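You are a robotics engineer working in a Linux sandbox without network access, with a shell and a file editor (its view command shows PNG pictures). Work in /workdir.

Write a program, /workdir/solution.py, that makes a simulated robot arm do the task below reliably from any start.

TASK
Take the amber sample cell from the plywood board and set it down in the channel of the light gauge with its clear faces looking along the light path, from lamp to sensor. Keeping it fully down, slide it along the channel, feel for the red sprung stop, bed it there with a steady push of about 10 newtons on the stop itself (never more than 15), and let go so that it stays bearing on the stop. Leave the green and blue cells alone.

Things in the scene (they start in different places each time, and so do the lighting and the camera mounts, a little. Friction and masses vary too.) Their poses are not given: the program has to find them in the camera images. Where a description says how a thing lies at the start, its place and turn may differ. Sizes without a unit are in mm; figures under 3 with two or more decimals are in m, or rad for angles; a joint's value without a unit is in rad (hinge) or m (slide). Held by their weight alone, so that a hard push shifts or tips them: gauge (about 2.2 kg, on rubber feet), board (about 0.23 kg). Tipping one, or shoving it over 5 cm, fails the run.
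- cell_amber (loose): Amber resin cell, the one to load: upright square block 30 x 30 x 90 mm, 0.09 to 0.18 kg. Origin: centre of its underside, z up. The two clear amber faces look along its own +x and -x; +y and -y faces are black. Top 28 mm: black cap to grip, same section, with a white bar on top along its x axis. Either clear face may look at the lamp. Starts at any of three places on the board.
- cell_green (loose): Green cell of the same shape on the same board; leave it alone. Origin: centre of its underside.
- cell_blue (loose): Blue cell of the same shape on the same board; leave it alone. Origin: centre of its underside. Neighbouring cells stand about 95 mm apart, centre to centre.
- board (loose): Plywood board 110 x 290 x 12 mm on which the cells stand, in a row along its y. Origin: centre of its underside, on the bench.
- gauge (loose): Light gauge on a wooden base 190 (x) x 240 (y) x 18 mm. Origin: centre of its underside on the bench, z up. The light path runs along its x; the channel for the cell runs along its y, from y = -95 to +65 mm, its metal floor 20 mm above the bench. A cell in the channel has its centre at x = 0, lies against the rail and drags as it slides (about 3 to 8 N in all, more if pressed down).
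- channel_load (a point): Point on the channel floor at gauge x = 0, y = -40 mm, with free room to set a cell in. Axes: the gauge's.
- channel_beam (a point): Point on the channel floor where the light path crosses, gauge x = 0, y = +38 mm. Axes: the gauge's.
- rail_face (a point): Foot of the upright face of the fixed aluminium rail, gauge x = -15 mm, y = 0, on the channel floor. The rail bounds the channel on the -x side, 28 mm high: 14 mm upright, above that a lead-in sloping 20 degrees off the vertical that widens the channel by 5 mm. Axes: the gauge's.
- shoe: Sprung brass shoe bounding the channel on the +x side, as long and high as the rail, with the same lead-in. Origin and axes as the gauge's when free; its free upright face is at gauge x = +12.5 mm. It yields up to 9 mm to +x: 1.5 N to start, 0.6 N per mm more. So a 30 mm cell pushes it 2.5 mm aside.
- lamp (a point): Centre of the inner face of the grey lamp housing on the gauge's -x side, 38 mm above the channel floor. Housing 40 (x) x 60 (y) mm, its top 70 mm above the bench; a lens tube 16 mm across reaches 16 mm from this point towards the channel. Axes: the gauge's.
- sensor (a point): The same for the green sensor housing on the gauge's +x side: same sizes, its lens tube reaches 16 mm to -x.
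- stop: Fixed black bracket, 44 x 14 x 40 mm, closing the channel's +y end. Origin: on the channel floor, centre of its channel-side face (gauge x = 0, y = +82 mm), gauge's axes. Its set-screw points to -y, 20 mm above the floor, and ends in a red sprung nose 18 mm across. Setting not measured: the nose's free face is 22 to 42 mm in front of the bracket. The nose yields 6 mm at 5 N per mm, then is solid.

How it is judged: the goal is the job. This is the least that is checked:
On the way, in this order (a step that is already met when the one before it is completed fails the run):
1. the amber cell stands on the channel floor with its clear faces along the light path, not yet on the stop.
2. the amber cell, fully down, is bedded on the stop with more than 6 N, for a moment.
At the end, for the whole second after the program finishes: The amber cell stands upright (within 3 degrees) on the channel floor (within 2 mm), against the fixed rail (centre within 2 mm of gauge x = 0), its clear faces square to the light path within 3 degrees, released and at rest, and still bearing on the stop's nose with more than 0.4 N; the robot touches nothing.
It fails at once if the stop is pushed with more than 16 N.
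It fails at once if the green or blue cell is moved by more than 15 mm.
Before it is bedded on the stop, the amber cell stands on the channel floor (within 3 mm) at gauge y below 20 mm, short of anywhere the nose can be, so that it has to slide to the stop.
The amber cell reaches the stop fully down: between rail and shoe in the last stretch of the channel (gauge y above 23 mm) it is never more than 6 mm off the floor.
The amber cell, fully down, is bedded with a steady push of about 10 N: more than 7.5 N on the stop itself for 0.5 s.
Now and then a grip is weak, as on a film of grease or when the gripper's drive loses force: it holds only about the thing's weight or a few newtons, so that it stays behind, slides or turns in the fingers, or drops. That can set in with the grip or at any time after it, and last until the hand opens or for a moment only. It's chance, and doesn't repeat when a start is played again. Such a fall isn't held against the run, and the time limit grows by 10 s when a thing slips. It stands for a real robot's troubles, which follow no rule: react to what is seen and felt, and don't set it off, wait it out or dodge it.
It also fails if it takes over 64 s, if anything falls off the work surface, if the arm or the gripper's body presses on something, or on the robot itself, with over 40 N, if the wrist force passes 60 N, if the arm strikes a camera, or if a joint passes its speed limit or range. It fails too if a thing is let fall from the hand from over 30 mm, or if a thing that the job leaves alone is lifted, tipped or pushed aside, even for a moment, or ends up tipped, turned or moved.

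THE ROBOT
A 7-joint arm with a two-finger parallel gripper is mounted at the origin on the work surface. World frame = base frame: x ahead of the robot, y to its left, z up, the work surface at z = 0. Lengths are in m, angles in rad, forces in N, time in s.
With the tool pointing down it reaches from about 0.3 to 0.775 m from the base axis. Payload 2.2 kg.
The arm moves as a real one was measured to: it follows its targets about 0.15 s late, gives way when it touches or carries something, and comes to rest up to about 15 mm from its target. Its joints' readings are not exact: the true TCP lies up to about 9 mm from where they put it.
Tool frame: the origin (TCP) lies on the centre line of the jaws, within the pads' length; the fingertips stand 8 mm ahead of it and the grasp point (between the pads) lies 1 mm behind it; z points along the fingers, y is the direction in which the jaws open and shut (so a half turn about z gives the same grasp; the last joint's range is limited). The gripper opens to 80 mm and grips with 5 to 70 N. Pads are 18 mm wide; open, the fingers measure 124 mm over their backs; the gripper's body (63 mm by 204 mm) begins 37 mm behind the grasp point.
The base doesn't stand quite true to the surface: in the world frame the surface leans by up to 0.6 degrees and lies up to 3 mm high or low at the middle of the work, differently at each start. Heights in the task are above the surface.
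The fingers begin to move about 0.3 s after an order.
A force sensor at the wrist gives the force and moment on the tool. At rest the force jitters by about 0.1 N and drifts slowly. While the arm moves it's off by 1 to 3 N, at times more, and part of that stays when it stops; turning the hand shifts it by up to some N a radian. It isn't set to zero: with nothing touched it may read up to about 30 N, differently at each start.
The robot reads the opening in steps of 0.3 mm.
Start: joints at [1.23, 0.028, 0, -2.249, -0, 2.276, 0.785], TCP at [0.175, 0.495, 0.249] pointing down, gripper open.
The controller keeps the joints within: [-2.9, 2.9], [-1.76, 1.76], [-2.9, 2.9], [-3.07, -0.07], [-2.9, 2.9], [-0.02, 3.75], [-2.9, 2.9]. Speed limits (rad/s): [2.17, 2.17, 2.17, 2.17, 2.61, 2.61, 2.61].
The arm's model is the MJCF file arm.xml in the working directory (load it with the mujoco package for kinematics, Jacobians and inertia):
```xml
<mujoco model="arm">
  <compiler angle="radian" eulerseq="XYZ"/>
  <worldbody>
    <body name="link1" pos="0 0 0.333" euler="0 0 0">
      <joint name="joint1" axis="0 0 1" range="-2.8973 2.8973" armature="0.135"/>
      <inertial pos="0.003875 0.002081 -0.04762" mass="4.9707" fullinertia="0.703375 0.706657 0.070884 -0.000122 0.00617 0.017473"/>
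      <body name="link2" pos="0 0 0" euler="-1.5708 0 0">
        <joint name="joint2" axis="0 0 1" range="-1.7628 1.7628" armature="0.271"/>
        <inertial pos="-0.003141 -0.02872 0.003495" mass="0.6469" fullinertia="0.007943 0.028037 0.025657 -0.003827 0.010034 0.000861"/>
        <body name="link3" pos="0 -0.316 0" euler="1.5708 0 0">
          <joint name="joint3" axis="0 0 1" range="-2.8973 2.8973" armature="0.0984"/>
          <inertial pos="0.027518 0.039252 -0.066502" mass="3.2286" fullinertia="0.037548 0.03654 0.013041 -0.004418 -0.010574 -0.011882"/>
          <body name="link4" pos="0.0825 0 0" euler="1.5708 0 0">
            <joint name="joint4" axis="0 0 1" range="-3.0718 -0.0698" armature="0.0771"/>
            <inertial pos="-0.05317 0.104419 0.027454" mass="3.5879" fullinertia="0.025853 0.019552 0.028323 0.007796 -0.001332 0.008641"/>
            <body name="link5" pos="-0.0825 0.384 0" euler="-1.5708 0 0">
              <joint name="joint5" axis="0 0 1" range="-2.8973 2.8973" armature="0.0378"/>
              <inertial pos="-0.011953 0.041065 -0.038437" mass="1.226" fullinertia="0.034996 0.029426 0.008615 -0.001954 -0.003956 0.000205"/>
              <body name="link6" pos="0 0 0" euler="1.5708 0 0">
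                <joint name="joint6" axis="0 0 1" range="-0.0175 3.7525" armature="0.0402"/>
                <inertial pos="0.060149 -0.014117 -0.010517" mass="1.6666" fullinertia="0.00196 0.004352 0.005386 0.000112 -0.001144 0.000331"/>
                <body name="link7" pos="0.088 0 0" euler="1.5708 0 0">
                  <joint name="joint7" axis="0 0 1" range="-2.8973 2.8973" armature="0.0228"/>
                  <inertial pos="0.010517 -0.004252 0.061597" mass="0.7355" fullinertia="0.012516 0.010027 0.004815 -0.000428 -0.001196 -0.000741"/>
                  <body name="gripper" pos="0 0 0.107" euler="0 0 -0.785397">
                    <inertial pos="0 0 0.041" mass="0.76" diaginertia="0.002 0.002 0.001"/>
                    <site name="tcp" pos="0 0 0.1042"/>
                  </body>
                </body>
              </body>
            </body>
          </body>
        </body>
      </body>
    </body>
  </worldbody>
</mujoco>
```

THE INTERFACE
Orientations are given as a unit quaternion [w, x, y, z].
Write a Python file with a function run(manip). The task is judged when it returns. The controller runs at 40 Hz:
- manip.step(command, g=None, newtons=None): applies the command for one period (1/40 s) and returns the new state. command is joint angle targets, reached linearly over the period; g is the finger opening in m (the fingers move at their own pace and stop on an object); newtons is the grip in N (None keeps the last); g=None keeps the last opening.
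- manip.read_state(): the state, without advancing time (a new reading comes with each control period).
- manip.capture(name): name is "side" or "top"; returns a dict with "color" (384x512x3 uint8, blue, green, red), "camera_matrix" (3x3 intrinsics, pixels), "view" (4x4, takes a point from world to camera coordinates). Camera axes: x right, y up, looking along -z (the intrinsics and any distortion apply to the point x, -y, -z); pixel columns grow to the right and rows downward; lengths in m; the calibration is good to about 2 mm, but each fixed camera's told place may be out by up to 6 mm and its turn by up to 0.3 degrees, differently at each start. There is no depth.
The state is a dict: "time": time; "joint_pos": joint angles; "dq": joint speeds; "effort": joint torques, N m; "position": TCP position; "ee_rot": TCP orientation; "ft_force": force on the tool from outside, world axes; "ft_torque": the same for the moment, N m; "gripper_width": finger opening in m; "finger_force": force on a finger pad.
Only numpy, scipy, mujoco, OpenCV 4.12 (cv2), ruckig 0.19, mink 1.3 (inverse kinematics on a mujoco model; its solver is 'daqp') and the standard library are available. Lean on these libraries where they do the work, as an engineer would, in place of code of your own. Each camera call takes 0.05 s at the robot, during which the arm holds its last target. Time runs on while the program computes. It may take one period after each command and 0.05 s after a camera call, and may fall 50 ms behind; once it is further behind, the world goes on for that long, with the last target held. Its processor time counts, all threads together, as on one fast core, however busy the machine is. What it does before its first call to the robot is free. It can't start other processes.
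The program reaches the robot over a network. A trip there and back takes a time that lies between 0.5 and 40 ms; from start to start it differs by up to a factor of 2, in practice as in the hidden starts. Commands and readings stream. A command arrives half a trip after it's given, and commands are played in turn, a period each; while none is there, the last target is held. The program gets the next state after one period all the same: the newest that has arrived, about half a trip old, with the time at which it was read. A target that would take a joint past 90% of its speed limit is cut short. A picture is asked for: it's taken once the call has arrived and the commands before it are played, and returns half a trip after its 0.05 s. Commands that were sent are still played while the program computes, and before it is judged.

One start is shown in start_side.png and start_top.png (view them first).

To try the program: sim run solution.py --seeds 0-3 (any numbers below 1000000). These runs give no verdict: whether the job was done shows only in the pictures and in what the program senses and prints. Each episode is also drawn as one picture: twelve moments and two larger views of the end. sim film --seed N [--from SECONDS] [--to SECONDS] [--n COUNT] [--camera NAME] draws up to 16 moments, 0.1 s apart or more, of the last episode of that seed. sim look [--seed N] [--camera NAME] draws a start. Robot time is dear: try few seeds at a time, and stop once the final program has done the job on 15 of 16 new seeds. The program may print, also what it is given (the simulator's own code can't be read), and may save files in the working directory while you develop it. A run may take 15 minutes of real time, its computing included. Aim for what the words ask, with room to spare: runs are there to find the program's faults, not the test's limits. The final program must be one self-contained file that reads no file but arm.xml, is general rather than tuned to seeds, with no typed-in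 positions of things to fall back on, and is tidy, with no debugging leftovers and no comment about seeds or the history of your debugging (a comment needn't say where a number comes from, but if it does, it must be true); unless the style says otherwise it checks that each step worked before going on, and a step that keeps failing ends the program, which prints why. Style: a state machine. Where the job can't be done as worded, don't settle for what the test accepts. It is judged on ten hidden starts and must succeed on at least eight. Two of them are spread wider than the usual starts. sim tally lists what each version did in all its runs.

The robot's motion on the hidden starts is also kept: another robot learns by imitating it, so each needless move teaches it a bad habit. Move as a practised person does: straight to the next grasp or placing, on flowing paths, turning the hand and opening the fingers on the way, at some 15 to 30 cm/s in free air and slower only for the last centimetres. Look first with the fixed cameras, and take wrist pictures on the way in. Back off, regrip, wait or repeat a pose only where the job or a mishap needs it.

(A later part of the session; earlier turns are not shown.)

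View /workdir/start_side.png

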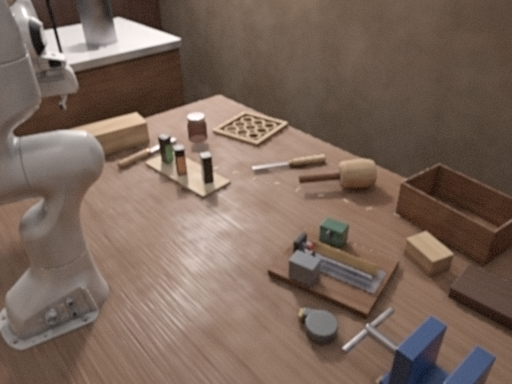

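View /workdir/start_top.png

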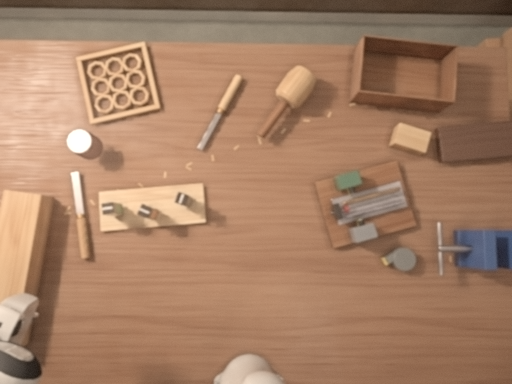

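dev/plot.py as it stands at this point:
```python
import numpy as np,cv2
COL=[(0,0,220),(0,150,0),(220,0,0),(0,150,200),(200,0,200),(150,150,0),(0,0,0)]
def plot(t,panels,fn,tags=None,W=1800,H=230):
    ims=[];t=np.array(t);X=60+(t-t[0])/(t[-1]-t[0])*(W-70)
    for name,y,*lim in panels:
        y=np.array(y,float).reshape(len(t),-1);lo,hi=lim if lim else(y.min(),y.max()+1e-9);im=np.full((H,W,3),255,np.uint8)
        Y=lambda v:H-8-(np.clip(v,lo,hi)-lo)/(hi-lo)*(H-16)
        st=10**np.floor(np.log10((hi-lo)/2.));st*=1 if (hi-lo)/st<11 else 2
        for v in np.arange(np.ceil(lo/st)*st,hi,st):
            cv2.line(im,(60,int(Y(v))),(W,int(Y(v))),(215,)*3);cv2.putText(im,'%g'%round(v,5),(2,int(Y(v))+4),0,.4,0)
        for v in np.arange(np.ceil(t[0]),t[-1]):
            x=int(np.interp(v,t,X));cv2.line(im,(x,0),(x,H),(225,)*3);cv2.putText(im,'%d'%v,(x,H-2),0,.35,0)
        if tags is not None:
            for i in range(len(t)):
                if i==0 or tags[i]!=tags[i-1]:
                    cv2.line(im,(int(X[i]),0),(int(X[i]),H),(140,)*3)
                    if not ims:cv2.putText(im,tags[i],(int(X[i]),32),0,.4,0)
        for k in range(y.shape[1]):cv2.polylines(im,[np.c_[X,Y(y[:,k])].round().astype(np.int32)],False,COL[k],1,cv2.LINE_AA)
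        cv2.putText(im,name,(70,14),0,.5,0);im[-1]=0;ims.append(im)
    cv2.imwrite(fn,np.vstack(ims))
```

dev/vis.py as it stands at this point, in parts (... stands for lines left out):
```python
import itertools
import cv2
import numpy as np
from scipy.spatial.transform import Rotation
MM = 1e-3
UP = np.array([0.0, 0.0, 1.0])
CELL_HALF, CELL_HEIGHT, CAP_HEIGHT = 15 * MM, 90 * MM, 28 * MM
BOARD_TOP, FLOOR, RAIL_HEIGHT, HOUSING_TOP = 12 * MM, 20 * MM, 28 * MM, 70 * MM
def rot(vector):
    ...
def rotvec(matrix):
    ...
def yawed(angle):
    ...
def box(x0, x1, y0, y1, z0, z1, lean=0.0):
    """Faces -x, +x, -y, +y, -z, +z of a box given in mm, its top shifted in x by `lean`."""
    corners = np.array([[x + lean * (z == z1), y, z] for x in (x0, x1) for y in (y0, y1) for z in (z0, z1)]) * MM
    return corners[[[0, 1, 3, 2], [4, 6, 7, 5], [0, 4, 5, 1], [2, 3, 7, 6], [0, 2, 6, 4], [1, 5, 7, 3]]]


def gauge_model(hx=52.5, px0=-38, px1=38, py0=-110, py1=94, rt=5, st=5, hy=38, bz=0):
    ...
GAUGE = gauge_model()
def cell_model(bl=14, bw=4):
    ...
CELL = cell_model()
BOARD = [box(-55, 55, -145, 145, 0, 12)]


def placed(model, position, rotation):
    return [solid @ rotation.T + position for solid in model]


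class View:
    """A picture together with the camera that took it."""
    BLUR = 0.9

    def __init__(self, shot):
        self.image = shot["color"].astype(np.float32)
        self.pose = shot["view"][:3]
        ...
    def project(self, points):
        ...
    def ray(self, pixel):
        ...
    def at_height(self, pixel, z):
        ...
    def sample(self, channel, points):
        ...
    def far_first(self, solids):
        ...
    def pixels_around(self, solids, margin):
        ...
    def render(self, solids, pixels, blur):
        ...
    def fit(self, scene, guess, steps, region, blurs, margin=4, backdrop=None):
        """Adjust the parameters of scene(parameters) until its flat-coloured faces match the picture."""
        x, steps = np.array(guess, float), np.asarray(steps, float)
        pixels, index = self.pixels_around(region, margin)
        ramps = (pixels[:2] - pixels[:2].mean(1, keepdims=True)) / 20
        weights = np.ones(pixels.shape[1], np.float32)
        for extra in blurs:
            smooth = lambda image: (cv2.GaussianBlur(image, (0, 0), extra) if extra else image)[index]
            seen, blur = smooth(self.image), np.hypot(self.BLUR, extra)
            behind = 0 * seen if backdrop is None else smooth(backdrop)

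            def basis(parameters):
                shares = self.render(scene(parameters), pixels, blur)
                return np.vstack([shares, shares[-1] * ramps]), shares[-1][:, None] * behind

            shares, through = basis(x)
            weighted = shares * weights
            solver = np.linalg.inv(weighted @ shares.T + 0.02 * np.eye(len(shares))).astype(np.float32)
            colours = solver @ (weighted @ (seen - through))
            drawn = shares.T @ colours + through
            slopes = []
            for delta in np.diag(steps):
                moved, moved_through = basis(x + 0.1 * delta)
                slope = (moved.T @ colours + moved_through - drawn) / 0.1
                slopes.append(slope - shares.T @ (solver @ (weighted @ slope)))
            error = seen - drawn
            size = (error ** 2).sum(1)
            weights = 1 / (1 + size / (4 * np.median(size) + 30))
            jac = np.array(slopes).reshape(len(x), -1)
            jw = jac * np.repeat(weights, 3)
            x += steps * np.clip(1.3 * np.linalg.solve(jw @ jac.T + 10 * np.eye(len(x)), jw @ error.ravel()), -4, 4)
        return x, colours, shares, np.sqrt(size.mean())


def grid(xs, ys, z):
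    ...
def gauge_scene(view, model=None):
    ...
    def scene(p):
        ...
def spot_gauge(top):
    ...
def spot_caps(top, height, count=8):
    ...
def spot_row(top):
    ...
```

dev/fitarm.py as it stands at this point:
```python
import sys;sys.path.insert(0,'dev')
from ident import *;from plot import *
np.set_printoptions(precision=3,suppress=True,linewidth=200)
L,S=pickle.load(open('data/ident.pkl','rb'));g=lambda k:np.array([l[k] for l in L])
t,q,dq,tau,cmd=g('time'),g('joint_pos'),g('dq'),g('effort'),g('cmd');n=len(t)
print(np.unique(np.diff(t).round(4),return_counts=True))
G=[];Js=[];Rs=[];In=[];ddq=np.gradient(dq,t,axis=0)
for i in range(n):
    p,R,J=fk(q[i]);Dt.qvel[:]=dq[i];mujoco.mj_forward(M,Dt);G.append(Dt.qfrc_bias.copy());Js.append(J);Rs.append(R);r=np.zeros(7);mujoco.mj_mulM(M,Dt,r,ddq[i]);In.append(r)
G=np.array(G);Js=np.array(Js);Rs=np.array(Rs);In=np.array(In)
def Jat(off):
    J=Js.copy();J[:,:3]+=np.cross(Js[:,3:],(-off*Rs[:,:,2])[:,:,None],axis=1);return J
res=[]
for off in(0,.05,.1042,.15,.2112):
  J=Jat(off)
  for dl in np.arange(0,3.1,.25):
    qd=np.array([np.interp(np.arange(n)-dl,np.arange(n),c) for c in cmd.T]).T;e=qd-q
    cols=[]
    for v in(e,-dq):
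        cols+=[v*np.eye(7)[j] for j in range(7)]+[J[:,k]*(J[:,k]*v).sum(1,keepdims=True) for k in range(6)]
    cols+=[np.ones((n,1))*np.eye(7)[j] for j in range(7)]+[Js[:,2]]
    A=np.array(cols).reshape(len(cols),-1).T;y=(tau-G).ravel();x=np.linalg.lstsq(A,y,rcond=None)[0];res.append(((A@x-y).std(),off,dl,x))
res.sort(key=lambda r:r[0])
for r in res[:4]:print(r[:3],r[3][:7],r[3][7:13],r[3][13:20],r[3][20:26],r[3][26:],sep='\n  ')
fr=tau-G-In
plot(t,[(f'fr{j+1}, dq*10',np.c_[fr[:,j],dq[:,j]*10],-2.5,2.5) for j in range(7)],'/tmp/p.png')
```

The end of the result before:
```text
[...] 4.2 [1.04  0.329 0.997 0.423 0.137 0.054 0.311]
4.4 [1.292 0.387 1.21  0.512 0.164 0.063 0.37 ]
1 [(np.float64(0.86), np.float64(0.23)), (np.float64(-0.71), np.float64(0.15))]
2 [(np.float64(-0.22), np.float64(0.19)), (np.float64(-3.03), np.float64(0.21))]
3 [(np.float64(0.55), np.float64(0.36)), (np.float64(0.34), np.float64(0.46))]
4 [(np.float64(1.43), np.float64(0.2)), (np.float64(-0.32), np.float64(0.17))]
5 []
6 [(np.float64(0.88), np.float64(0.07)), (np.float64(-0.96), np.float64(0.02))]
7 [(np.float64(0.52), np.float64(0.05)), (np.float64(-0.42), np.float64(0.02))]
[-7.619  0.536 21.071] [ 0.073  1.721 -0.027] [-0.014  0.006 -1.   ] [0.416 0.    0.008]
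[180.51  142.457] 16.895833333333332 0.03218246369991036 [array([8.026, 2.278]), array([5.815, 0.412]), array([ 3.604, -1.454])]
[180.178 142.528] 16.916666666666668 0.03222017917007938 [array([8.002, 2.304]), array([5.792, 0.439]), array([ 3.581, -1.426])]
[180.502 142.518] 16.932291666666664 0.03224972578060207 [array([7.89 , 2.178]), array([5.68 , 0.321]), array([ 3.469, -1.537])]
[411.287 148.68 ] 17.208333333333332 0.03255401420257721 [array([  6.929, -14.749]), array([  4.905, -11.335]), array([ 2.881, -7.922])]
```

```bash
cd /workdir; cat > dev/a_vision.py <<'E'
"""Load the amber cell into the light gauge and bed it on the sprung stop.

Things are found by fitting box models to the pictures of both cameras. A Kalman filter reconciles
the cameras with each other and with the arm, which it sees by the dark disc on top of the wrist
and by the cell in the hand. From the mouth of the channel on, the job is done by feel.
"""
import itertools
from collections import deque

import cv2
import mink
import mujoco
import numpy as np
import ruckig
from scipy.spatial.transform import Rotation

MM = 1e-3
DT = 1 / 40
X, Y, UP = np.eye(3)

CELL_HALF, CELL_HEIGHT = 15 * MM, 90 * MM
BOARD_TOP, FLOOR, RAIL_HEIGHT, HOUSING_TOP = 12 * MM, 20 * MM, 28 * MM, 70 * MM
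SENSOR_CENTRE = np.array([72.5, 38, 0]) * MM
MOUTH = np.array([-1, -40, 20]) * MM    # the loading place, moved to the middle of the two lead-ins
NOSE_ZONE = (21 * MM, 52 * MM)          # gauge y of the cell's centre where it can meet the nose
DISC_BEHIND_TCP, DISC_RADIUS = 285 * MM, 31.3 * MM

GRIP_HEIGHT = 73 * MM                   # of the TCP above the cell's underside
GRIP_FORCE = 70.0
DOWN_FORCE = 2.0
BED_FORCE = 10.0


class Failure(Exception):
    """The job cannot go on."""


# ---------------------------------------------------------------- geometry

def rot(vector):
    return cv2.Rodrigues(np.asarray(vector, float))[0]


def rotvec(matrix):
    return Rotation.from_matrix(matrix).as_rotvec()


def yawed(angle):
    return rot(angle * UP)


def pointing_down(yaw):
    return yawed(yaw) @ np.diag([1.0, -1.0, -1.0])


def grid(xs, ys, z):
    return np.stack(np.meshgrid(xs, ys, [z], indexing="ij"), -1)[:, :, 0]


def box(x0, x1, y0, y1, z0, z1, lean=0.0):
    """Faces -x, +x, -y, +y, -z, +z of a box given in mm, its top shifted in x by `lean`."""
    corners = np.array([[x + lean * (z == z1), y, z] for x in (x0, x1) for y in (y0, y1) for z in (z0, z1)])
    return MM * corners[[[0, 1, 3, 2], [4, 6, 7, 5], [0, 4, 5, 1], [2, 3, 7, 6], [0, 2, 6, 4], [1, 5, 7, 3]]]


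def wall(x0, x1, lean):
    return np.r_[box(x0, x1, -95, 65, 20, 34)[:4], box(x0, x1, -95, 65, 34, 48, lean)]


def placed(model, position, rotation):
    return [solid @ rotation.T + position for solid in model]


# A model is a list of solids in drawing order. The cell's first two faces are its clear ones.
CELL = [np.r_[box(-15, 15, -15, 15, 0, 62)[:5], box(-15, 15, -15, 15, 62, 90)[[0, 1, 2, 3, 5]]],
        box(-14, 14, -4, 4, 89, 90)[5:]]
CELL_BODY = [box(-15, 15, -15, 15, 0, 56)]
GAUGE_BASE = [box(-95, 95, -120, 120, 0, 18), box(-38, 38, -110, 94, 18, 20)[5:]]
GAUGE_PARTS = [box(52.5, 92.5, 8, 68, 18, 70), box(36.5, 52.5, 31, 45, 51, 65), box(-22, 22, 82, 96, 20, 60),
               wall(12.5, 17.5, 5), wall(-20, -15, -5),
               box(-52.5, -36.5, 31, 45, 51, 65), box(-92.5, -52.5, 8, 68, 18, 70)]


# ---------------------------------------------------------------- vision

class View:
    """A picture together with the camera that took it."""
    BLUR = 0.9  # pixels

    def __init__(self, name, shot):
        self.name = name
        self.image = shot["color"].astype(np.float32)
        self.matrix = shot["camera_matrix"] @ np.diag([1.0, -1.0, -1.0]) @ shot["view"][:3]
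        self.centre = np.linalg.inv(shot["view"])[:3, 3]
        self.middle = shot["camera_matrix"][:2, 2]

    def project(self, points):
        p = points @ self.matrix[:, :3].T + self.matrix[:, 3]
        return p[..., :2] / p[..., 2:]

    def at_height(self, pixel, z):
        ray = np.linalg.solve(self.matrix[:, :3], [*pixel, 1.0])
        return self.centre + ray * (z - self.centre[2]) / ray[2]

    def across(self, point):
        """Two directions, as columns, square to the line of sight to a point."""
        return np.linalg.svd((point - self.centre)[None])[2][1:].T

    def sample(self, channel, points):
        return cv2.remap(channel, self.project(points).astype(np.float32), None, cv2.INTER_LINEAR,
                         borderMode=cv2.BORDER_REPLICATE)

    def pixels_around(self, solids, margin):
        mask = np.zeros(self.image.shape[:2], np.uint8)
        for solid in solids:
            hull = cv2.convexHull(self.project(solid.reshape(-1, 3)).round().astype(np.int32))
            cv2.fillConvexPoly(mask, hull, 1)
            cv2.polylines(mask, [hull], True, 1, 2 * margin)
        rows, cols = np.nonzero(mask)
        if len(rows) < 20:
            raise Failure(f"what is looked for lies outside the {self.name} picture")
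        return np.array([cols, rows, np.ones_like(rows)], np.float32), (rows, cols)

    def render(self, solids, pixels, blur):
        """Each face's share of each pixel, then the background's share and two ramps across the background."""
        quads = self.project(np.concatenate(solids))
        edges = np.roll(quads, -1, 1) - quads
        normals = edges[..., ::-1] * [1, -1] / (np.linalg.norm(edges, axis=2, keepdims=True) + 1e-9)
        lines = (np.dstack([normals, -(normals * quads).sum(2)]) * 0.85 / blur).astype(np.float32)
        facing = (normals[:, 0] * edges[:, 1]).sum(1) > 0
        inside = np.tanh(lines[facing].reshape(-1, 3) @ pixels).reshape(-1, 2, 2, pixels.shape[1])
        shares = np.zeros((len(quads), pixels.shape[1]), np.float32)
        shares[facing] = np.maximum(inside.mean(1), 0).prod(1)
        left = np.ones(pixels.shape[1], np.float32)
        for layer in reversed(np.split(shares, np.cumsum([len(solid) for solid in solids])[:-1])):
            layer *= left
            left = np.maximum(left - layer.sum(0), 0)
        return np.vstack([shares, left, left * (pixels[:2] - pixels[:2].mean(1, keepdims=True)) / 20])

    def fit(self, scene, guess, steps, blurs, margin, region=None, backdrop=None):
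        """Adjust the parameters of scene(parameters) until its flat-coloured faces match the picture.

        One robust Gauss-Newton step is taken for each extra blur in `blurs`, the faces' colours being
        solved for along the way. `backdrop` is an earlier picture of what lies behind. Returns the
        parameters and the share of the picture's variation that they explain.
        """
        x, steps = np.array(guess, float), np.array(steps)
        pixels, index = self.pixels_around(region or scene(x), margin)
        weights = np.ones(pixels.shape[1], np.float32)
        for extra, repeats in itertools.groupby(blurs):
            seen = smoothed(self.image, index, extra)
            behind = 0 * seen if backdrop is None else smoothed(backdrop, index, extra)
            blur = np.hypot(self.BLUR, extra)
            for _ in repeats:
                shares = self.render(scene(x), pixels, blur)
                weighted = shares * weights
                solver = np.linalg.inv(weighted @ shares.T + 0.02 * np.eye(len(shares))).astype(np.float32)
                colours = solver @ (weighted @ (seen - shares[-3, :, None] * behind))
                error = seen - shares.T @ colours - shares[-3, :, None] * behind
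                slopes = []
                for delta in np.diag(steps):
                    change = 10 * (self.render(scene(x + delta / 10), pixels, blur) - shares)
                    slope = change.T @ colours + change[-3, :, None] * behind
                    slopes.append((slope - shares.T @ (solver @ (weighted @ slope))).ravel())
                size = (error ** 2).sum(1)
                weights = 1 / (1 + size / (4 * np.median(size) + 30))
                pull = np.array(slopes) * np.repeat(weights, 3)
                step = np.linalg.solve(pull @ np.transpose(slopes) + 10 * np.eye(len(x)), pull @ error.ravel())
                x += steps * np.clip(1.3 * step, -4, 4)
        return x, 1 - size.mean() / ((seen - behind).var(0).sum() + 1e-6)


def smoothed(image, index, sigma):
    """The pixels at `index` of the image blurred by `sigma`."""
    if not sigma:
        return image[index]
    rows, cols = index
    top, left = max(rows.min() - 8, 0), max(cols.min() - 8, 0)
    return cv2.GaussianBlur(image[top:rows.max() + 9, left:cols.max() + 9], (0, 0), sigma)[rows - top, cols - left]


def warmth(image):
    """High on wood, near zero on anything grey."""
    return (image[..., 2] - image[..., 0]) / (image.sum(-1) + 3)


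def spot_gauge(top):
    """Rough x, y, yaw of the gauge: from the green housing, turn until grey and wood lie where they should."""
    b, g, r = cv2.split(top.image + 1)
    green = cv2.blur((g - np.maximum(r, b)) / (r + g + b), (13, 13))
    sensor = top.at_height(cv2.minMaxLoc(green)[3], HOUSING_TOP) * [1, 1, 0]
    patches = [(-87, -57, 13, 63, 70), (-30, 5, -95, 85, 20), (-85, -45, -110, -20, 18), (45, 85, -110, -20, 18)]
    points = MM * np.array([grid(np.linspace(x0, x1, 8), np.linspace(y0, y1, 8), z).reshape(-1, 3)
                            for x0, x1, y0, y1, z in patches]) - SENSOR_CENTRE
    warm, yaws = warmth(top.image), np.radians(np.arange(-180, 180, 2))
    scores = [top.sample(warm, sensor + points @ yawed(yaw).T).mean(1) @ [-1, -1, 1, 1] for yaw in yaws]
    if max(scores) < 0.1:
        raise Failure("the gauge is not in view")
    yaw = yaws[np.argmax(scores)]
    return np.array([*(sensor - yawed(yaw) @ SENSOR_CENTRE)[:2], yaw])


def fit_gauge(view, guess, blurs):
    from_lamp_side = (view.centre - [*guess[:2], 0]) @ yawed(guess[2])[:, 0] < 0
    model = GAUGE_BASE + GAUGE_PARTS[::1 if from_lamp_side else -1]
    return view.fit(lambda p: placed(model, [*p[:2], 0], yawed(p[2])), guess, [1.5 * MM, 1.5 * MM, 0.01], blurs, 5)[0]


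def spot_caps(top, xs, ys, height, count):
    """The places that look most like a cap's top (black, white bar, black): rows of x, y, yaw, score."""
    pitch = 2.5 * MM
    points = grid(np.arange(*xs, pitch), np.arange(*ys, pitch), height)
    plan = top.sample(top.image, points)
    light = np.log(plan[..., 2] + 1)
    around = np.log(cv2.medianBlur(plan[..., 2].astype(np.uint8), 31) + np.float32(1))
    turns, scores = np.arange(12) * np.pi / 12, []
    for turn in turns:
        along, across, _ = (grid(*[np.arange(-5, 6) * pitch / MM] * 2, 0) @ yawed(turn)).transpose(2, 0, 1)
        stripes = [(abs(along) < 11) * np.maximum(2.5 - abs(across - at), 0) for at in (0, -10, 10)]
        bar, left, right = (cv2.filter2D(light, -1, stripe / stripe.sum()) for stripe in stripes)
        scores.append(np.minimum(bar, around) - np.maximum(left, right))
    score = np.max(scores, 0) - 5 * np.maximum(abs(cv2.blur(warmth(plan), (5, 5)) - 0.04) - 0.06, 0)
    caps = []
    for _ in range(count):
        row, col = np.unravel_index(score.argmax(), score.shape)
        caps.append([*points[row, col, :2], turns[np.argmax([s[row, col] for s in scores])], score[row, col]])
        cv2.circle(score, (int(col), int(row)), 11, -1, cv2.FILLED)
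    return np.array(caps)


def spot_row(top, gauge):
    """Rough x, y, yaw of the three caps in reach that stand in a row on something paler than the bench."""
    caps = spot_caps(top, (0.2, 0.82), (-0.6, 0.6), BOARD_TOP + CELL_HEIGHT, 14)
    on_gauge = (abs((caps[:, :2] - gauge[:2]) @ yawed(gauge[2])[:2, :2]) < [0.07, 0.11]).all(1)
    best, row = 0.4, None
    for trio in itertools.combinations(caps[~on_gauge], 3):
        trio = np.array(trio)
        middle, first, last = trio[np.argsort(np.linalg.norm(trio[:, :2] - trio[:, :2].mean(0), axis=1)), :2]
        length, turn = np.linalg.norm(last - first), yawed(np.arctan2(*(last - first)[::-1]))
        along, across = (middle - first) @ turn[:2, :2]
        if 0.12 < length < 0.265 and 0.03 < along < length - 0.03 and abs(across) < 0.07:
            strips = grid(np.linspace(0, length, 20), [-0.03, -0.015, 0.015, 0.03, -0.1, 0.1], BOARD_TOP)
            light = np.log(top.sample(top.image, strips @ turn.T + [*first, 0])[..., 1] + 1)
            score = trio[:, 3].mean() + trio[:, 3].min() + np.median(light[:, :4]) - np.median(light[:, 4:])
            if score > best:
                best, row = score, trio[:, :3]
    if row is None:
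        raise Failure("the row of cells is not in view")
    return row


def standing(cell, z=BOARD_TOP):
    return placed(CELL, [*cell[:2], z], yawed(cell[2]))


def colour_votes(view, cells):
    """How amber, green and blue each cell's clear face looks, weighted by how much of it shows."""
    hues = np.array([[0.3, 0.95], [0.45, -0.9], [-0.95, -0.3]])  # directions in (green - blue, red - green)
    cast = np.array([0.18, 0.16])                                # what the wood around adds to any face
    solids = [solid for cell in cells for solid in standing(cell)]
    votes = []
    for i, cell in enumerate(cells):
        pixels, index = view.pixels_around(standing(cell), 2)
        shares = view.render(solids, pixels, 1.0)
        spread = np.linalg.inv(shares @ shares.T + 0.02 * np.eye(len(shares)))
        chroma = np.diff(view.image[index]) / view.image[index].mean() - cast
        first = i * sum(map(len, CELL))
        face = first + shares[first:first + 2].sum(1).argmax()
        votes.append(hues @ (spread[face] @ shares @ chroma) / (1 + 2 * spread[face, face]))
    return np.array(votes)


def find_disc(top, centre, rotation):
    """Pixel of the middle of the wrist's dark disc, expected near `centre`; None if its rim isn't seen."""
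    angles = np.arange(48) * np.pi / 24
    spokes = np.c_[np.cos(angles), np.sin(angles)]
    design, grey = np.c_[spokes, np.ones(len(spokes))], np.ascontiguousarray(top.image[..., 2])
    for reach in np.array([20, 6, 4]) * MM:
        radii = DISC_RADIUS + np.linspace(-reach, reach, 41)
        rise = np.gradient(top.sample(grey, centre + (spokes @ rotation.T[:2])[:, None] * radii[:, None]), axis=1)
        peak = np.maximum(rise - 0.6 * rise.max(1, keepdims=True), 1e-6)
        rim, weights = peak @ radii / peak.sum(1), np.ones(len(spokes))
        for _ in range(5):
            circle = np.linalg.lstsq(design * weights[:, None], rim * weights, rcond=None)[0]
            miss = abs(design @ circle - rim)
            weights = 1 / np.hypot(1, miss / (0.1 * reach))
        centre = centre + rotation[:, :2] @ circle[:2]
    return top.project(centre) if np.median(miss) < MM and abs(circle[2] - DISC_RADIUS) < 2 * MM else None


class Estimate:
    """Kalman filter over the errors of cameras, bench and joint readings, and the places of things."""
    CAMERA = [3 * MM] * 3 + [0.0025] * 3 + [0.002]  # place, turn, scale
    SPREADS = {"top": CAMERA, "side": CAMERA, "bench": [1.7 * MM, 0.0045, 0.0045], "joints": [0.0035] * 7,
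               "gauge": [0] * 2, "cell": [0] * 2, "foot": [0] * 3}

    def __init__(self, middle):
        ends = np.cumsum([len(spread) for spread in self.SPREADS.values()])
        self.parts = {name: slice(end - len(spread), end) for (name, spread), end in zip(self.SPREADS.items(), ends)}
        self.mean = np.zeros(ends[-1])
        self.covariance = np.diag(np.concatenate(list(self.SPREADS.values())) ** 2)
        self.middle = middle

    def __getitem__(self, name):
        return self.mean[self.parts[name]].copy()

    def restart(self, name, value, spread=30 * MM):
        part = self.parts[name]
        self.mean[part] = value
        self.covariance[part, :] = self.covariance[:, part] = 0
        self.covariance[part, part] = np.eye(len(value)) * np.square(spread)

    def place(self, name):
        """The point of the bench under the gauge or the cell."""
        return np.array([*self[name], self["bench"] @ [1, *(self[name] - self.middle)]])

    def observe(self, miss, noise):
        """Take in that miss(), a function of this estimate, is zero to within `noise`."""
        mean, base, columns = self.mean, miss(), []
        for delta in 1e-5 * np.eye(len(mean)):
            self.mean = mean + delta
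            columns.append((miss() - base) / 1e-5)
        slope = np.transpose(columns)
        cross = self.covariance @ slope.T
        gain = cross @ np.linalg.inv(slope @ cross + noise ** 2 * np.eye(len(base)))
        self.mean, self.covariance = mean - gain @ base, self.covariance - gain @ cross.T

    def sight(self, view, point, pixel):
        """Take in that point(), a function of this estimate, was seen at a pixel."""
        def miss():
            shift, turn, scale = np.split(self[view.name], [3, 6])
            expected = view.project(view.centre + shift + rot(turn) @ (point() - view.centre))
            return expected + scale * (expected - view.middle) - pixel
        self.observe(miss, 0.3)


E
cat > dev/b_arm.py <<'E'
# ---------------------------------------------------------------- motion

class Stroke:
    """A jerk-limited shift and turn from rest to rest. Strokes that overlap in time add up to a flowing path."""

    def __init__(self, shift, turn=(0, 0, 0), speed=0.3, start=0.0):
        self.change, self.start = np.r_[shift, turn], start
        length = max(np.linalg.norm(shift), 0.22 * np.linalg.norm(turn), MM)
        request, self.profile = ruckig.InputParameter(1), ruckig.Trajectory(1)
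        request.current_position, request.target_position = [0.0], [1.0]
        request.max_velocity, request.max_acceleration, request.max_jerk = [speed / length], [0.9 / length], [5 / length]
        ruckig.Ruckig(1).calculate(request, self.profile)

    @property
    def end(self):
        return self.start + self.profile.duration

    def at(self, time):
        return self.change * self.profile.at_time(min(max(time - self.start, 0), self.profile.duration))[0][0]


class Arm:
    """Tracks poses closely on a soft arm with sticky joints, by leading its joint targets.

    Gains, friction and delay are round figures that match the arm's logged torques.
    """
    JOINT_STIFFNESS, FLANGE_STIFFNESS = np.diag([40, 30, 50, 25, 35, 25, 10]), np.diag([750] * 3 + [15] * 3)
    JOINT_DAMPING, FLANGE_DAMPING = np.diag([4, 6, 5, 5, 3, 2, 1]), np.diag([37] * 3 + [2] * 3)
    FRICTION = np.array([0.8, 1.3, 0.7, 0.9, 0.7, 0.9, 0.45])
    DELAY = 3.3  # periods from a command to the reading that shows it
    FLANGE = -0.1042 * UP

    def __init__(self, manip):
        self.model = mujoco.MjModel.from_xml_path("arm.xml")
        self.data = mujoco.MjData(self.model)
        self.solver = mink.Configuration(self.model)
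        self.reach = mink.FrameTask("tcp", "site", position_cost=1.0, orientation_cost=0.3)
        self.elbow = mink.PostureTask(self.model, cost=[0, 0, 0.01, 0, 0, 0, 0])
        self.elbow.set_target(np.zeros(7))
        self.limits = [mink.ConfigurationLimit(self.model, min_distance_from_limits=0.08)]
        self.manip = manip
        self.state = manip.read_state()
        self.plan = np.tile(self.state["joint_pos"], (6, 1))  # planned joint readings, newest first
        self.offsets = np.zeros(7)                            # true joint angles less their readings
        self.trim = np.zeros(7)                               # integral torque
        self.readings = deque([self.state["ft_force"]], 6)
        self.zero = self.state["ft_force"]
        self.opening = None

    def pose(self, joints):
        self.data.qpos[:] = joints
        mujoco.mj_kinematics(self.model, self.data)
        return self.data.site_xpos[0].copy(), self.data.site_xmat[0].reshape(3, 3).copy()

    def planned(self):
        return self.pose(self.plan[0] + self.offsets)

    def actual(self):
        return self.pose(self.state["joint_pos"] + self.offsets)

    def jacobian(self, tool_point):
        position, rotation = self.actual()
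        mujoco.mj_comPos(self.model, self.data)
        jacobian = np.zeros((6, 7))
        mujoco.mj_jac(self.model, self.data, jacobian[:3], jacobian[3:], position + rotation @ tool_point,
                      self.model.site_bodyid[0])
        return jacobian

    def solve(self, position, rotation):
        self.solver.update(self.plan[0] + self.offsets)
        self.reach.set_target(mink.SE3.from_rotation_and_translation(mink.SO3.from_matrix(rotation), position))
        for _ in range(2):
            velocity = mink.solve_ik(self.solver, [self.reach, self.elbow], DT, "daqp", 1e-6, limits=self.limits)
            self.solver.integrate_inplace(velocity, DT)
        return self.plan[0] + np.clip(self.solver.q - self.offsets - self.plan[0], -1.8 * DT, 1.8 * DT)

    def lag(self):
        """How far each joint is behind its plan."""
        whole, part = divmod(self.DELAY, 1)
        return [1 - part, part] @ self.plan[int(whole):int(whole) + 2] - self.state["joint_pos"]

    def drive(self, joints, torque=0.0):
        lag = self.lag()
        self.plan = np.vstack([joints, self.plan[:-1]])
        speed = (self.plan[0] - self.plan[1]) / DT
        acceleration = np.clip((speed - (self.plan[1] - self.plan[2]) / DT) / DT, -4, 4)
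        jacobian = self.jacobian(self.FLANGE)
        stiffness = self.JOINT_STIFFNESS + jacobian.T @ self.FLANGE_STIFFNESS @ jacobian
        damping = self.JOINT_DAMPING + jacobian.T @ self.FLANGE_DAMPING @ jacobian
        inertial = np.zeros(7)
        mujoco.mj_fwdPosition(self.model, self.data)
        mujoco.mj_mulM(self.model, self.data, inertial, acceleration)
        self.trim += 2.0 * DT * stiffness @ np.clip(lag, -0.01, 0.01)
        friction = 0.8 * self.FRICTION * np.tanh(speed / 0.01 + lag / 0.003)
        lead = np.linalg.solve(stiffness, torque + inertial + damping @ speed + friction + self.trim)
        self.state = self.manip.step(joints + lead, self.opening, GRIP_FORCE)
        self.readings.append(self.state["ft_force"])

    def hold(self):
        self.drive(self.plan[0])

    def follow(self, *strokes):
        """Play the sum of the strokes, yielding the time that is left after each period."""
        position, rotation = self.planned()
        end = max(stroke.end for stroke in strokes)
        for time in np.arange(DT, end + DT, DT):
            change = sum(stroke.at(time) for stroke in strokes)
            self.drive(self.solve(position + change[:3], rot(change[3:]) @ rotation))
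            yield end - time

    def give_way(self, tool_point):
        """Move the plan of a point of the tool to where that point is; returns how far it was behind."""
        jacobian = self.jacobian(tool_point)
        behind = jacobian[:3] @ self.lag()
        jacobian[:, 2] = 0
        self.plan -= np.linalg.pinv(jacobian)[:, :3] @ behind
        return behind

    def press(self, tool_point, velocity, force, rotation):
        """One period at a velocity, exerting a force at a point of the tool."""
        self.drive(self.solve(self.planned()[0] + velocity * DT, rotation), force @ self.jacobian(tool_point)[:3])

    def look(self, camera):
        view = View(camera, self.manip.capture(camera))
        self.state = self.manip.read_state()
        self.plan[:] = self.plan[0]
        return view

    def tare(self):
        self.zero = np.mean(self.readings, 0)

    def force(self):
        """The force that the hand exerts, since it was tared."""
        return self.zero - self.state["ft_force"]


def arc(start, goal, turn, obstacles):
    """Strokes that take a point up, over obstacles (x, y, radius, top) and down, overlapping as far as is safe."""
    level = (goal - start) * [1, 1, 0]

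    def needed(points):
        near = np.linalg.norm(points[:, None, :2] - obstacles[:, :2], axis=2) < obstacles[:, 2]
        return np.where(near, obstacles[:, 3], 0).max(1)

    across = Stroke(level, turn)
    times = np.linspace(0, across.end, 40)
    track = start + np.array([across.at(time)[:3] for time in times])
    heights = needed(track)
    apex = max(heights.max() + 5 * MM, start[2], goal[2])
    rise, fall = Stroke((apex - start[2]) * UP), Stroke((goal[2] - apex) * UP)
    across.start = min(0.25, rise.end / 2)
    while any(start[2] + rise.at(across.start + t)[2] < z for t, z in zip(times, heights) if z):
        across.start += 0.05
    fall.start = max(across.end + 0.1 - fall.end, 0)
    while any(apex + fall.at(across.start + t)[2] < z for t, z in zip(times, heights) if z):
        fall.start += 0.05
    return rise, across, fall


E
cat > dev/c_job.py <<'E'
# ---------------------------------------------------------------- the job

class Job:
    """The state machine: each state does one step, checks it and returns the next state."""

    def __init__(self, manip):
        self.arm = Arm(manip)

    def run(self):
        self.state = self.survey
        while self.state:
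            self.state = self.state()

    def survey(self):
        top, side = self.arm.look("top"), self.arm.look("side")
        self.first = {"top": top, "side": side}
        gauge = fit_gauge(top, spot_gauge(top), [2, 1, 1, 0, 0])
        side_gauge = fit_gauge(side, gauge, [3, 3, 3, 1.5, 1.5, 0, 0, 0])
        cells = np.array([top.fit(standing, cap, [MM, MM, 0.03], [1, 0, 0, 0, 0], 2)[0] for cap in spot_row(top, gauge)])
        cells = cells[np.argsort(-np.linalg.norm(cells[:, :2] - side.centre[:2], axis=1))]

        def row(shift):
            return [solid for cell in cells + [*shift, 0] for solid in standing(cell)]

        shift, _ = side.fit(row, (side_gauge - gauge)[:2], [2 * MM] * 2, [3, 2, 2, 1, 1], 5)
        side_cells = cells + [*side.fit(row, shift, [2 * MM] * 2, [1, 0, 0, 0], 2)[0], 0]
        votes = colour_votes(top, cells) + colour_votes(side, side_cells)
        amber, *others = max(itertools.permutations(range(3)), key=lambda order: votes[order, range(3)].sum())

        self.estimate = estimate = Estimate((gauge[:2] + cells[1, :2]) / 2)
        for name, height, poses in (("gauge", 35 * MM, (gauge, side_gauge)),
                                    ("cell", 80 * MM, (cells[amber], side_cells[amber]))):
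            estimate.restart(name, poses[0][:2])
            for view, pose in zip((top, side), poses):
                estimate.sight(view, lambda: estimate.place(name) + height * UP, view.project(np.r_[pose[:2], height]))
        self.gauge_yaw = (gauge[2] + side_gauge[2]) / 2
        self.axes = yawed(self.gauge_yaw)
        self.cell_yaw = cells[amber, 2]
        self.others = cells[others] + [*(estimate["cell"] - cells[amber, :2]), 0]
        return self.reach

    def tool_point(self, point):
        position, rotation = self.arm.pose(self.arm.state["joint_pos"] + self.estimate["joints"])
        return position + rotation @ point

    def sight_wrist(self):
        top, disc = self.arm.look("top"), -DISC_BEHIND_TCP * UP
        pixel = find_disc(top, self.tool_point(disc), self.arm.actual()[1])
        if pixel is not None:
            self.estimate.sight(top, lambda: self.tool_point(disc), pixel)
            self.arm.offsets = self.estimate["joints"]

    def reach(self):
        arm, estimate = self.arm, self.estimate
        position, rotation = arm.planned()

        def wrist(name, yaw):
            return np.arctan2(*estimate[name][::-1]) - yaw + np.pi / 4

        def turning(yaws):
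            joints = np.array([arm.plan[0, 6], wrist("cell", yaws[0]), wrist("gauge", yaws[1])])
            return (np.diff(joints) ** 2).sum() + 100 * (abs(joints[1:]) > 2.6).sum()

        halves = np.pi * np.arange(-2, 3)
        grasp_yaw, self.load_yaw = min(itertools.product(self.cell_yaw + halves, self.gauge_yaw + halves), key=turning)
        self.hand = pointing_down(grasp_yaw)
        outline = grid(*[np.linspace(-CELL_HALF, CELL_HALF, 7)] * 2, 0).reshape(-1, 3)
        near = abs((np.vstack([outline @ yawed(yaw).T + [x, y, 0] for x, y, yaw in self.others]) - estimate.place("cell")) @ self.hand)
        room = near[near[:, 0] < 17 * MM, 1].min(initial=1) - CELL_HALF - 18 * MM
        arm.opening = 2 * CELL_HALF + np.clip(room, 9 * MM, 24 * MM)
        shift = estimate.place("cell") + (BOARD_TOP + CELL_HEIGHT + 32 * MM) * UP - position
        across = Stroke(shift * [1, 1, 0.6], rotvec(self.hand @ rotation.T))
        down = Stroke(shift * [0, 0, 0.4])
        down.start = across.end + 0.1 - down.end
        for _ in arm.follow(across, down):
            pass
        return self.grasp

    def grasp(self):
        arm, estimate = self.arm, self.estimate
        self.sight_wrist()
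        position, rotation = arm.planned()
        shift = estimate.place("cell") + (BOARD_TOP + GRIP_HEIGHT) * UP - position
        for left in arm.follow(Stroke(shift * [1, 1, 0], rotvec(self.hand @ rotation.T)), Stroke(shift * UP, speed=0.09)):
            if left < 0.15:
                arm.opening = 0.0
        firm = 0
        for _ in range(60):
            arm.hold()
            firm += arm.state["finger_force"] > 0.7 * GRIP_FORCE
            if firm > 1:
                break
        estimate.restart("foot", GRIP_HEIGHT * UP, np.array([10, 0.2, 10]) * MM)
        estimate.observe(lambda: ((self.tool_point(estimate["foot"]) - estimate.place("cell") - BOARD_TOP * UP) @ self.hand)[::2], 0.7 * MM)
        return self.carry

    def gauge_point(self, point):
        return self.estimate.place("gauge") + self.axes @ point

    def foot(self):
        return (self.tool_point(self.estimate["foot"]) - self.estimate.place("gauge")) @ self.axes - FLOOR * UP

    def carry(self):
        arm, foot = self.arm, self.estimate["foot"]
        position, rotation = arm.planned()
        self.hand = pointing_down(self.load_yaw)
        obstacles = [[x, y, 55 * MM, BOARD_TOP + CELL_HEIGHT + 15 * MM] for x, y, _ in self.others]
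        obstacles += [[*self.gauge_point(p)[:2], 65 * MM, HOUSING_TOP + 15 * MM] for p in (SENSOR_CENTRE, SENSOR_CENTRE * [-1, 1, 1], 89 * MM * Y)]
        goal = self.gauge_point(MOUTH + (RAIL_HEIGHT + 14 * MM) * UP)
        for _ in arm.follow(*arc(position + self.hand @ foot, goal, rotvec(self.hand @ rotation.T), np.array(obstacles))):
            pass
        return self.aim

    def aim(self):
        arm, estimate = self.arm, self.estimate
        self.sight_wrist()
        side = arm.look("side")
        foot, rotation = self.tool_point(estimate["foot"]), arm.actual()[1] @ pointing_down(0)
        across = side.across(foot)
        shift, match = side.fit(lambda p: placed(CELL, foot + across @ p, rotation), [0, 0], [MM, MM], [2, 1, 1, 0, 0, 0], 4,
                                placed(CELL_BODY, foot, rotation), self.first["side"].image)
        print('held', shift / MM, match)
        estimate.sight(side, lambda: self.tool_point(estimate["foot"]), side.project(foot + across @ shift))
        arm.offsets = estimate["joints"]
        position, rotation = arm.planned()
        shift = self.gauge_point(MOUTH + (RAIL_HEIGHT + 5 * MM) * UP) - self.hand @ estimate["foot"] - position
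        for _ in arm.follow(Stroke(shift, rotvec(self.hand @ rotation.T))):
            pass
        arm.tare()
        self.effort = np.zeros(3)
        return self.lower

    def feel(self, velocity=(0, 0, 0), force=(None, None, None)):
        foot = self.estimate["foot"]
        behind, felt = self.arm.give_way(foot) @ self.axes, self.arm.force() @ self.axes
        for axis, wanted in enumerate(force):
            self.effort[axis] += 800 * behind[axis] if wanted is None else 3.0 * DT * np.clip(wanted - felt[axis], -8, 8)
        self.arm.press(foot, self.axes @ velocity, self.axes @ self.effort, self.hand)
        return self.foot(), self.arm.force() @ self.axes

    def lower(self):
        at, speed = self.foot(), 0
        for _ in range(200):
            speed = min(speed + 0.3 * DT, np.interp(at[2], [4 * MM, 12 * MM], [0.015, 0.035]))
            at, felt = self.feel(-speed * UP, (0, None, None))
            if -felt[2] > (12 if at[2] < 6 * MM else 22):
                break
        print('down', at / MM, felt)
        return self.slide

    def slide(self):
        at, speed, trail = self.foot(), 0, []
        for _ in range(400):
            speed = min(speed + 0.15 * DT, np.interp(at[1], [0, 16 * MM], [0.05, 0.014]))
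            at, felt = self.feel(speed * Y, (0, None, -DOWN_FORCE))
            trail.append((at[1], felt[1]))
            if at[1] > NOSE_ZONE[0]:
                self.drag = np.median([f for y, f in trail if 1.5 * MM < at[1] - y < 8 * MM])
                if min(f for _, f in trail[-2:]) > self.drag + 2.5:
                    print('touch', at / MM, self.drag)
                    return self.bed
            if felt[1] > 16:
                break
        raise Failure("jam")

    def bed(self):
        steady = 0
        for _ in range(160):
            at, felt = self.feel(force=(0, self.drag + BED_FORCE, -DOWN_FORCE))
            steady = steady + DT if abs(felt[1] - self.drag - BED_FORCE) < 1 else 0
            if steady > 0.8:
                break
        print('bed', at / MM, felt)
        return self.release

    def release(self):
        for _ in range(80):
            at, felt = self.feel(force=(0, 0, -1))
            if felt[1] < 2:
                self.arm.opening = 50 * MM
            if self.arm.state["gripper_width"] > 33 * MM:
                break
        print('released', at / MM, felt)
        for _ in range(4):
            self.arm.hold()
        for _ in self.arm.follow(Stroke(60 * MM * UP)):
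            pass


def run(manip):
    cv2.setNumThreads(1)
    try:
        Job(manip).run()
    except Failure as reason:
        print(f"Stopped: {reason}.")
E
cat > dev/wrap.py <<'E'


import pickle as _pk, hashlib as _hl, sys as _sys, traceback as _tb
np.set_printoptions(precision=2,suppress=True,linewidth=160)
_run=run;_J=[];_init=Job.__init__
def _i(self,m): _J.append(self);_init(self,m)
Job.__init__=_i
def _tag():
    f=_sys._getframe()
    while f.f_back and f.f_back.f_code.co_qualname!='Job.run': f=f.f_back
    return f.f_code.co_name
class _M:
    def __init__(s,m): s.m=m;s.L=[];s.S=[]
    def read_state(s): return s.m.read_state()
    def step(s,c,g=None,newtons=None):
        tag=_tag()
        if '_fault' in globals(): g,newtons=_fault(s,tag,g,newtons)
        r=s.m.step(c,g,newtons);j=_J[-1];a=j.arm;old=a.state;a.state=r
        s.L.append(dict(r,cmd=c,g=g,tag=tag,lag=a.lag(),err=a.jacobian(.07*UP)@a.lag(),trim=a.trim.copy(),foot=j.foot(),felt=a.force()@j.axes,eff=np.array(getattr(j,'effort',np.zeros(3))),axes=j.axes));a.state=old
        return r
    def capture(s,n):
        r=s.m.capture(n);s.S.append((n,r,s.m.read_state(),_tag(),len(s.L)));return r
def run(manip):
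    m=_M(manip)
    try:_run(m)
    except Exception:print(_tb.format_exc())
    finally:
        h=_hl.md5(m.S[0][1]['view'].tobytes()).hexdigest()[:6];print('id',h)
        try:m.capture('side')
        except BaseException:pass
        e=getattr(_J[-1],'estimate',None)
        _pk.dump((m.L,m.S,e and {k:e[k] for k in e.parts}),open('data/r_%s.pkl'%h,'wb'))
E
cat > dev/go.sh <<'E'
cd /workdir; cat dev/a_vision.py dev/b_arm.py dev/c_job.py > solution.py; cat solution.py dev/wrap.py $2 > dev/logged.py
sim run dev/logged.py --seeds $1 > /tmp/o.txt; grep -v -e '^    id ' -e 'printed:' /tmp/o.txt | sed 's/peaks (.*): //'
python3 - <<'P'
import re,os
for s,h in re.findall(r'^seed (\d+):(?:(?!^seed).)*?id (\w{6})$',open('/tmp/o.txt').read(),re.S|re.M): os.rename(f'data/r_{h}.pkl',f'data/r{s}.pkl')
P
E
cat > dev/show.py <<'E'
import sys,pickle;sys.path[:0]=['dev','.']
from plot import *
L,S,E=pickle.load(open(f'data/r{sys.argv[1]}.pkl','rb'))
if len(sys.argv)>2:L=[l for l in L if float(sys.argv[2])<l['time']<float(sys.argv[3])]
g=lambda k:np.array([l[k] for l in L])
plot(g('time'),[('err mm',g('err')[:,:3]*1e3,-5,5),('rot err mrad',g('err')[:,3:]*1e3,-20,20),('trim',g('trim')),('foot x,z',g('foot')[:,::2]*1e3,-5,8),('vel',np.gradient(g('foot'),axis=0)*4e4,-50,70),('felt',g('felt'),-20,20),('effort',g('eff')),('width, finger force',np.c_[g('gripper_width')*1e3,g('finger_force')])],'/tmp/p.png',g('tag'),H=200,W=1600)
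E
bash dev/go.sh 0-1; python3 dev/show.py 0
```

View /tmp/p.png

```text
seed 0: ran (16.96 s, 0.33 s of it while the program computed)
  {'wrist_N': 16.55, 'joint_speed': 0.29}
    held [ 3.62 -0.18] 0.5779622
    down [  3.59 -39.53  -0.2 ] [  1.8    0.56 -12.42]
    touch [ 4.14 32.3   0.55] 6.507800846962183
    bed [ 4.24 35.07  0.67] [-0.08 16.88 -1.83]
    released [ 4.18 31.41  0.83] [-0.44  0.77 -1.12]
seed 1: ran (17.07 s, 0.23 s of it while the program computed)
  {'wrist_N': 22.32, 'joint_speed': 0.49}
    held [4.99 0.8 ] 0.8955163
    down [ -1.66 -39.49  26.2 ] [  1.63  -3.25 -22.13]
    touch [-3.41 40.25 14.51] 5.56796876276588
    bed [-4.19 43.8  14.62] [-0.44 15.86 -1.2 ]
    released [-2.75 39.92 14.92] [-0.38 -0.93 -1.74]
seed 0 drawn, picture: /workdir/pics/film_43_0.png
seed 1 drawn, picture: /workdir/pics/film_43_1.png
2 run
```

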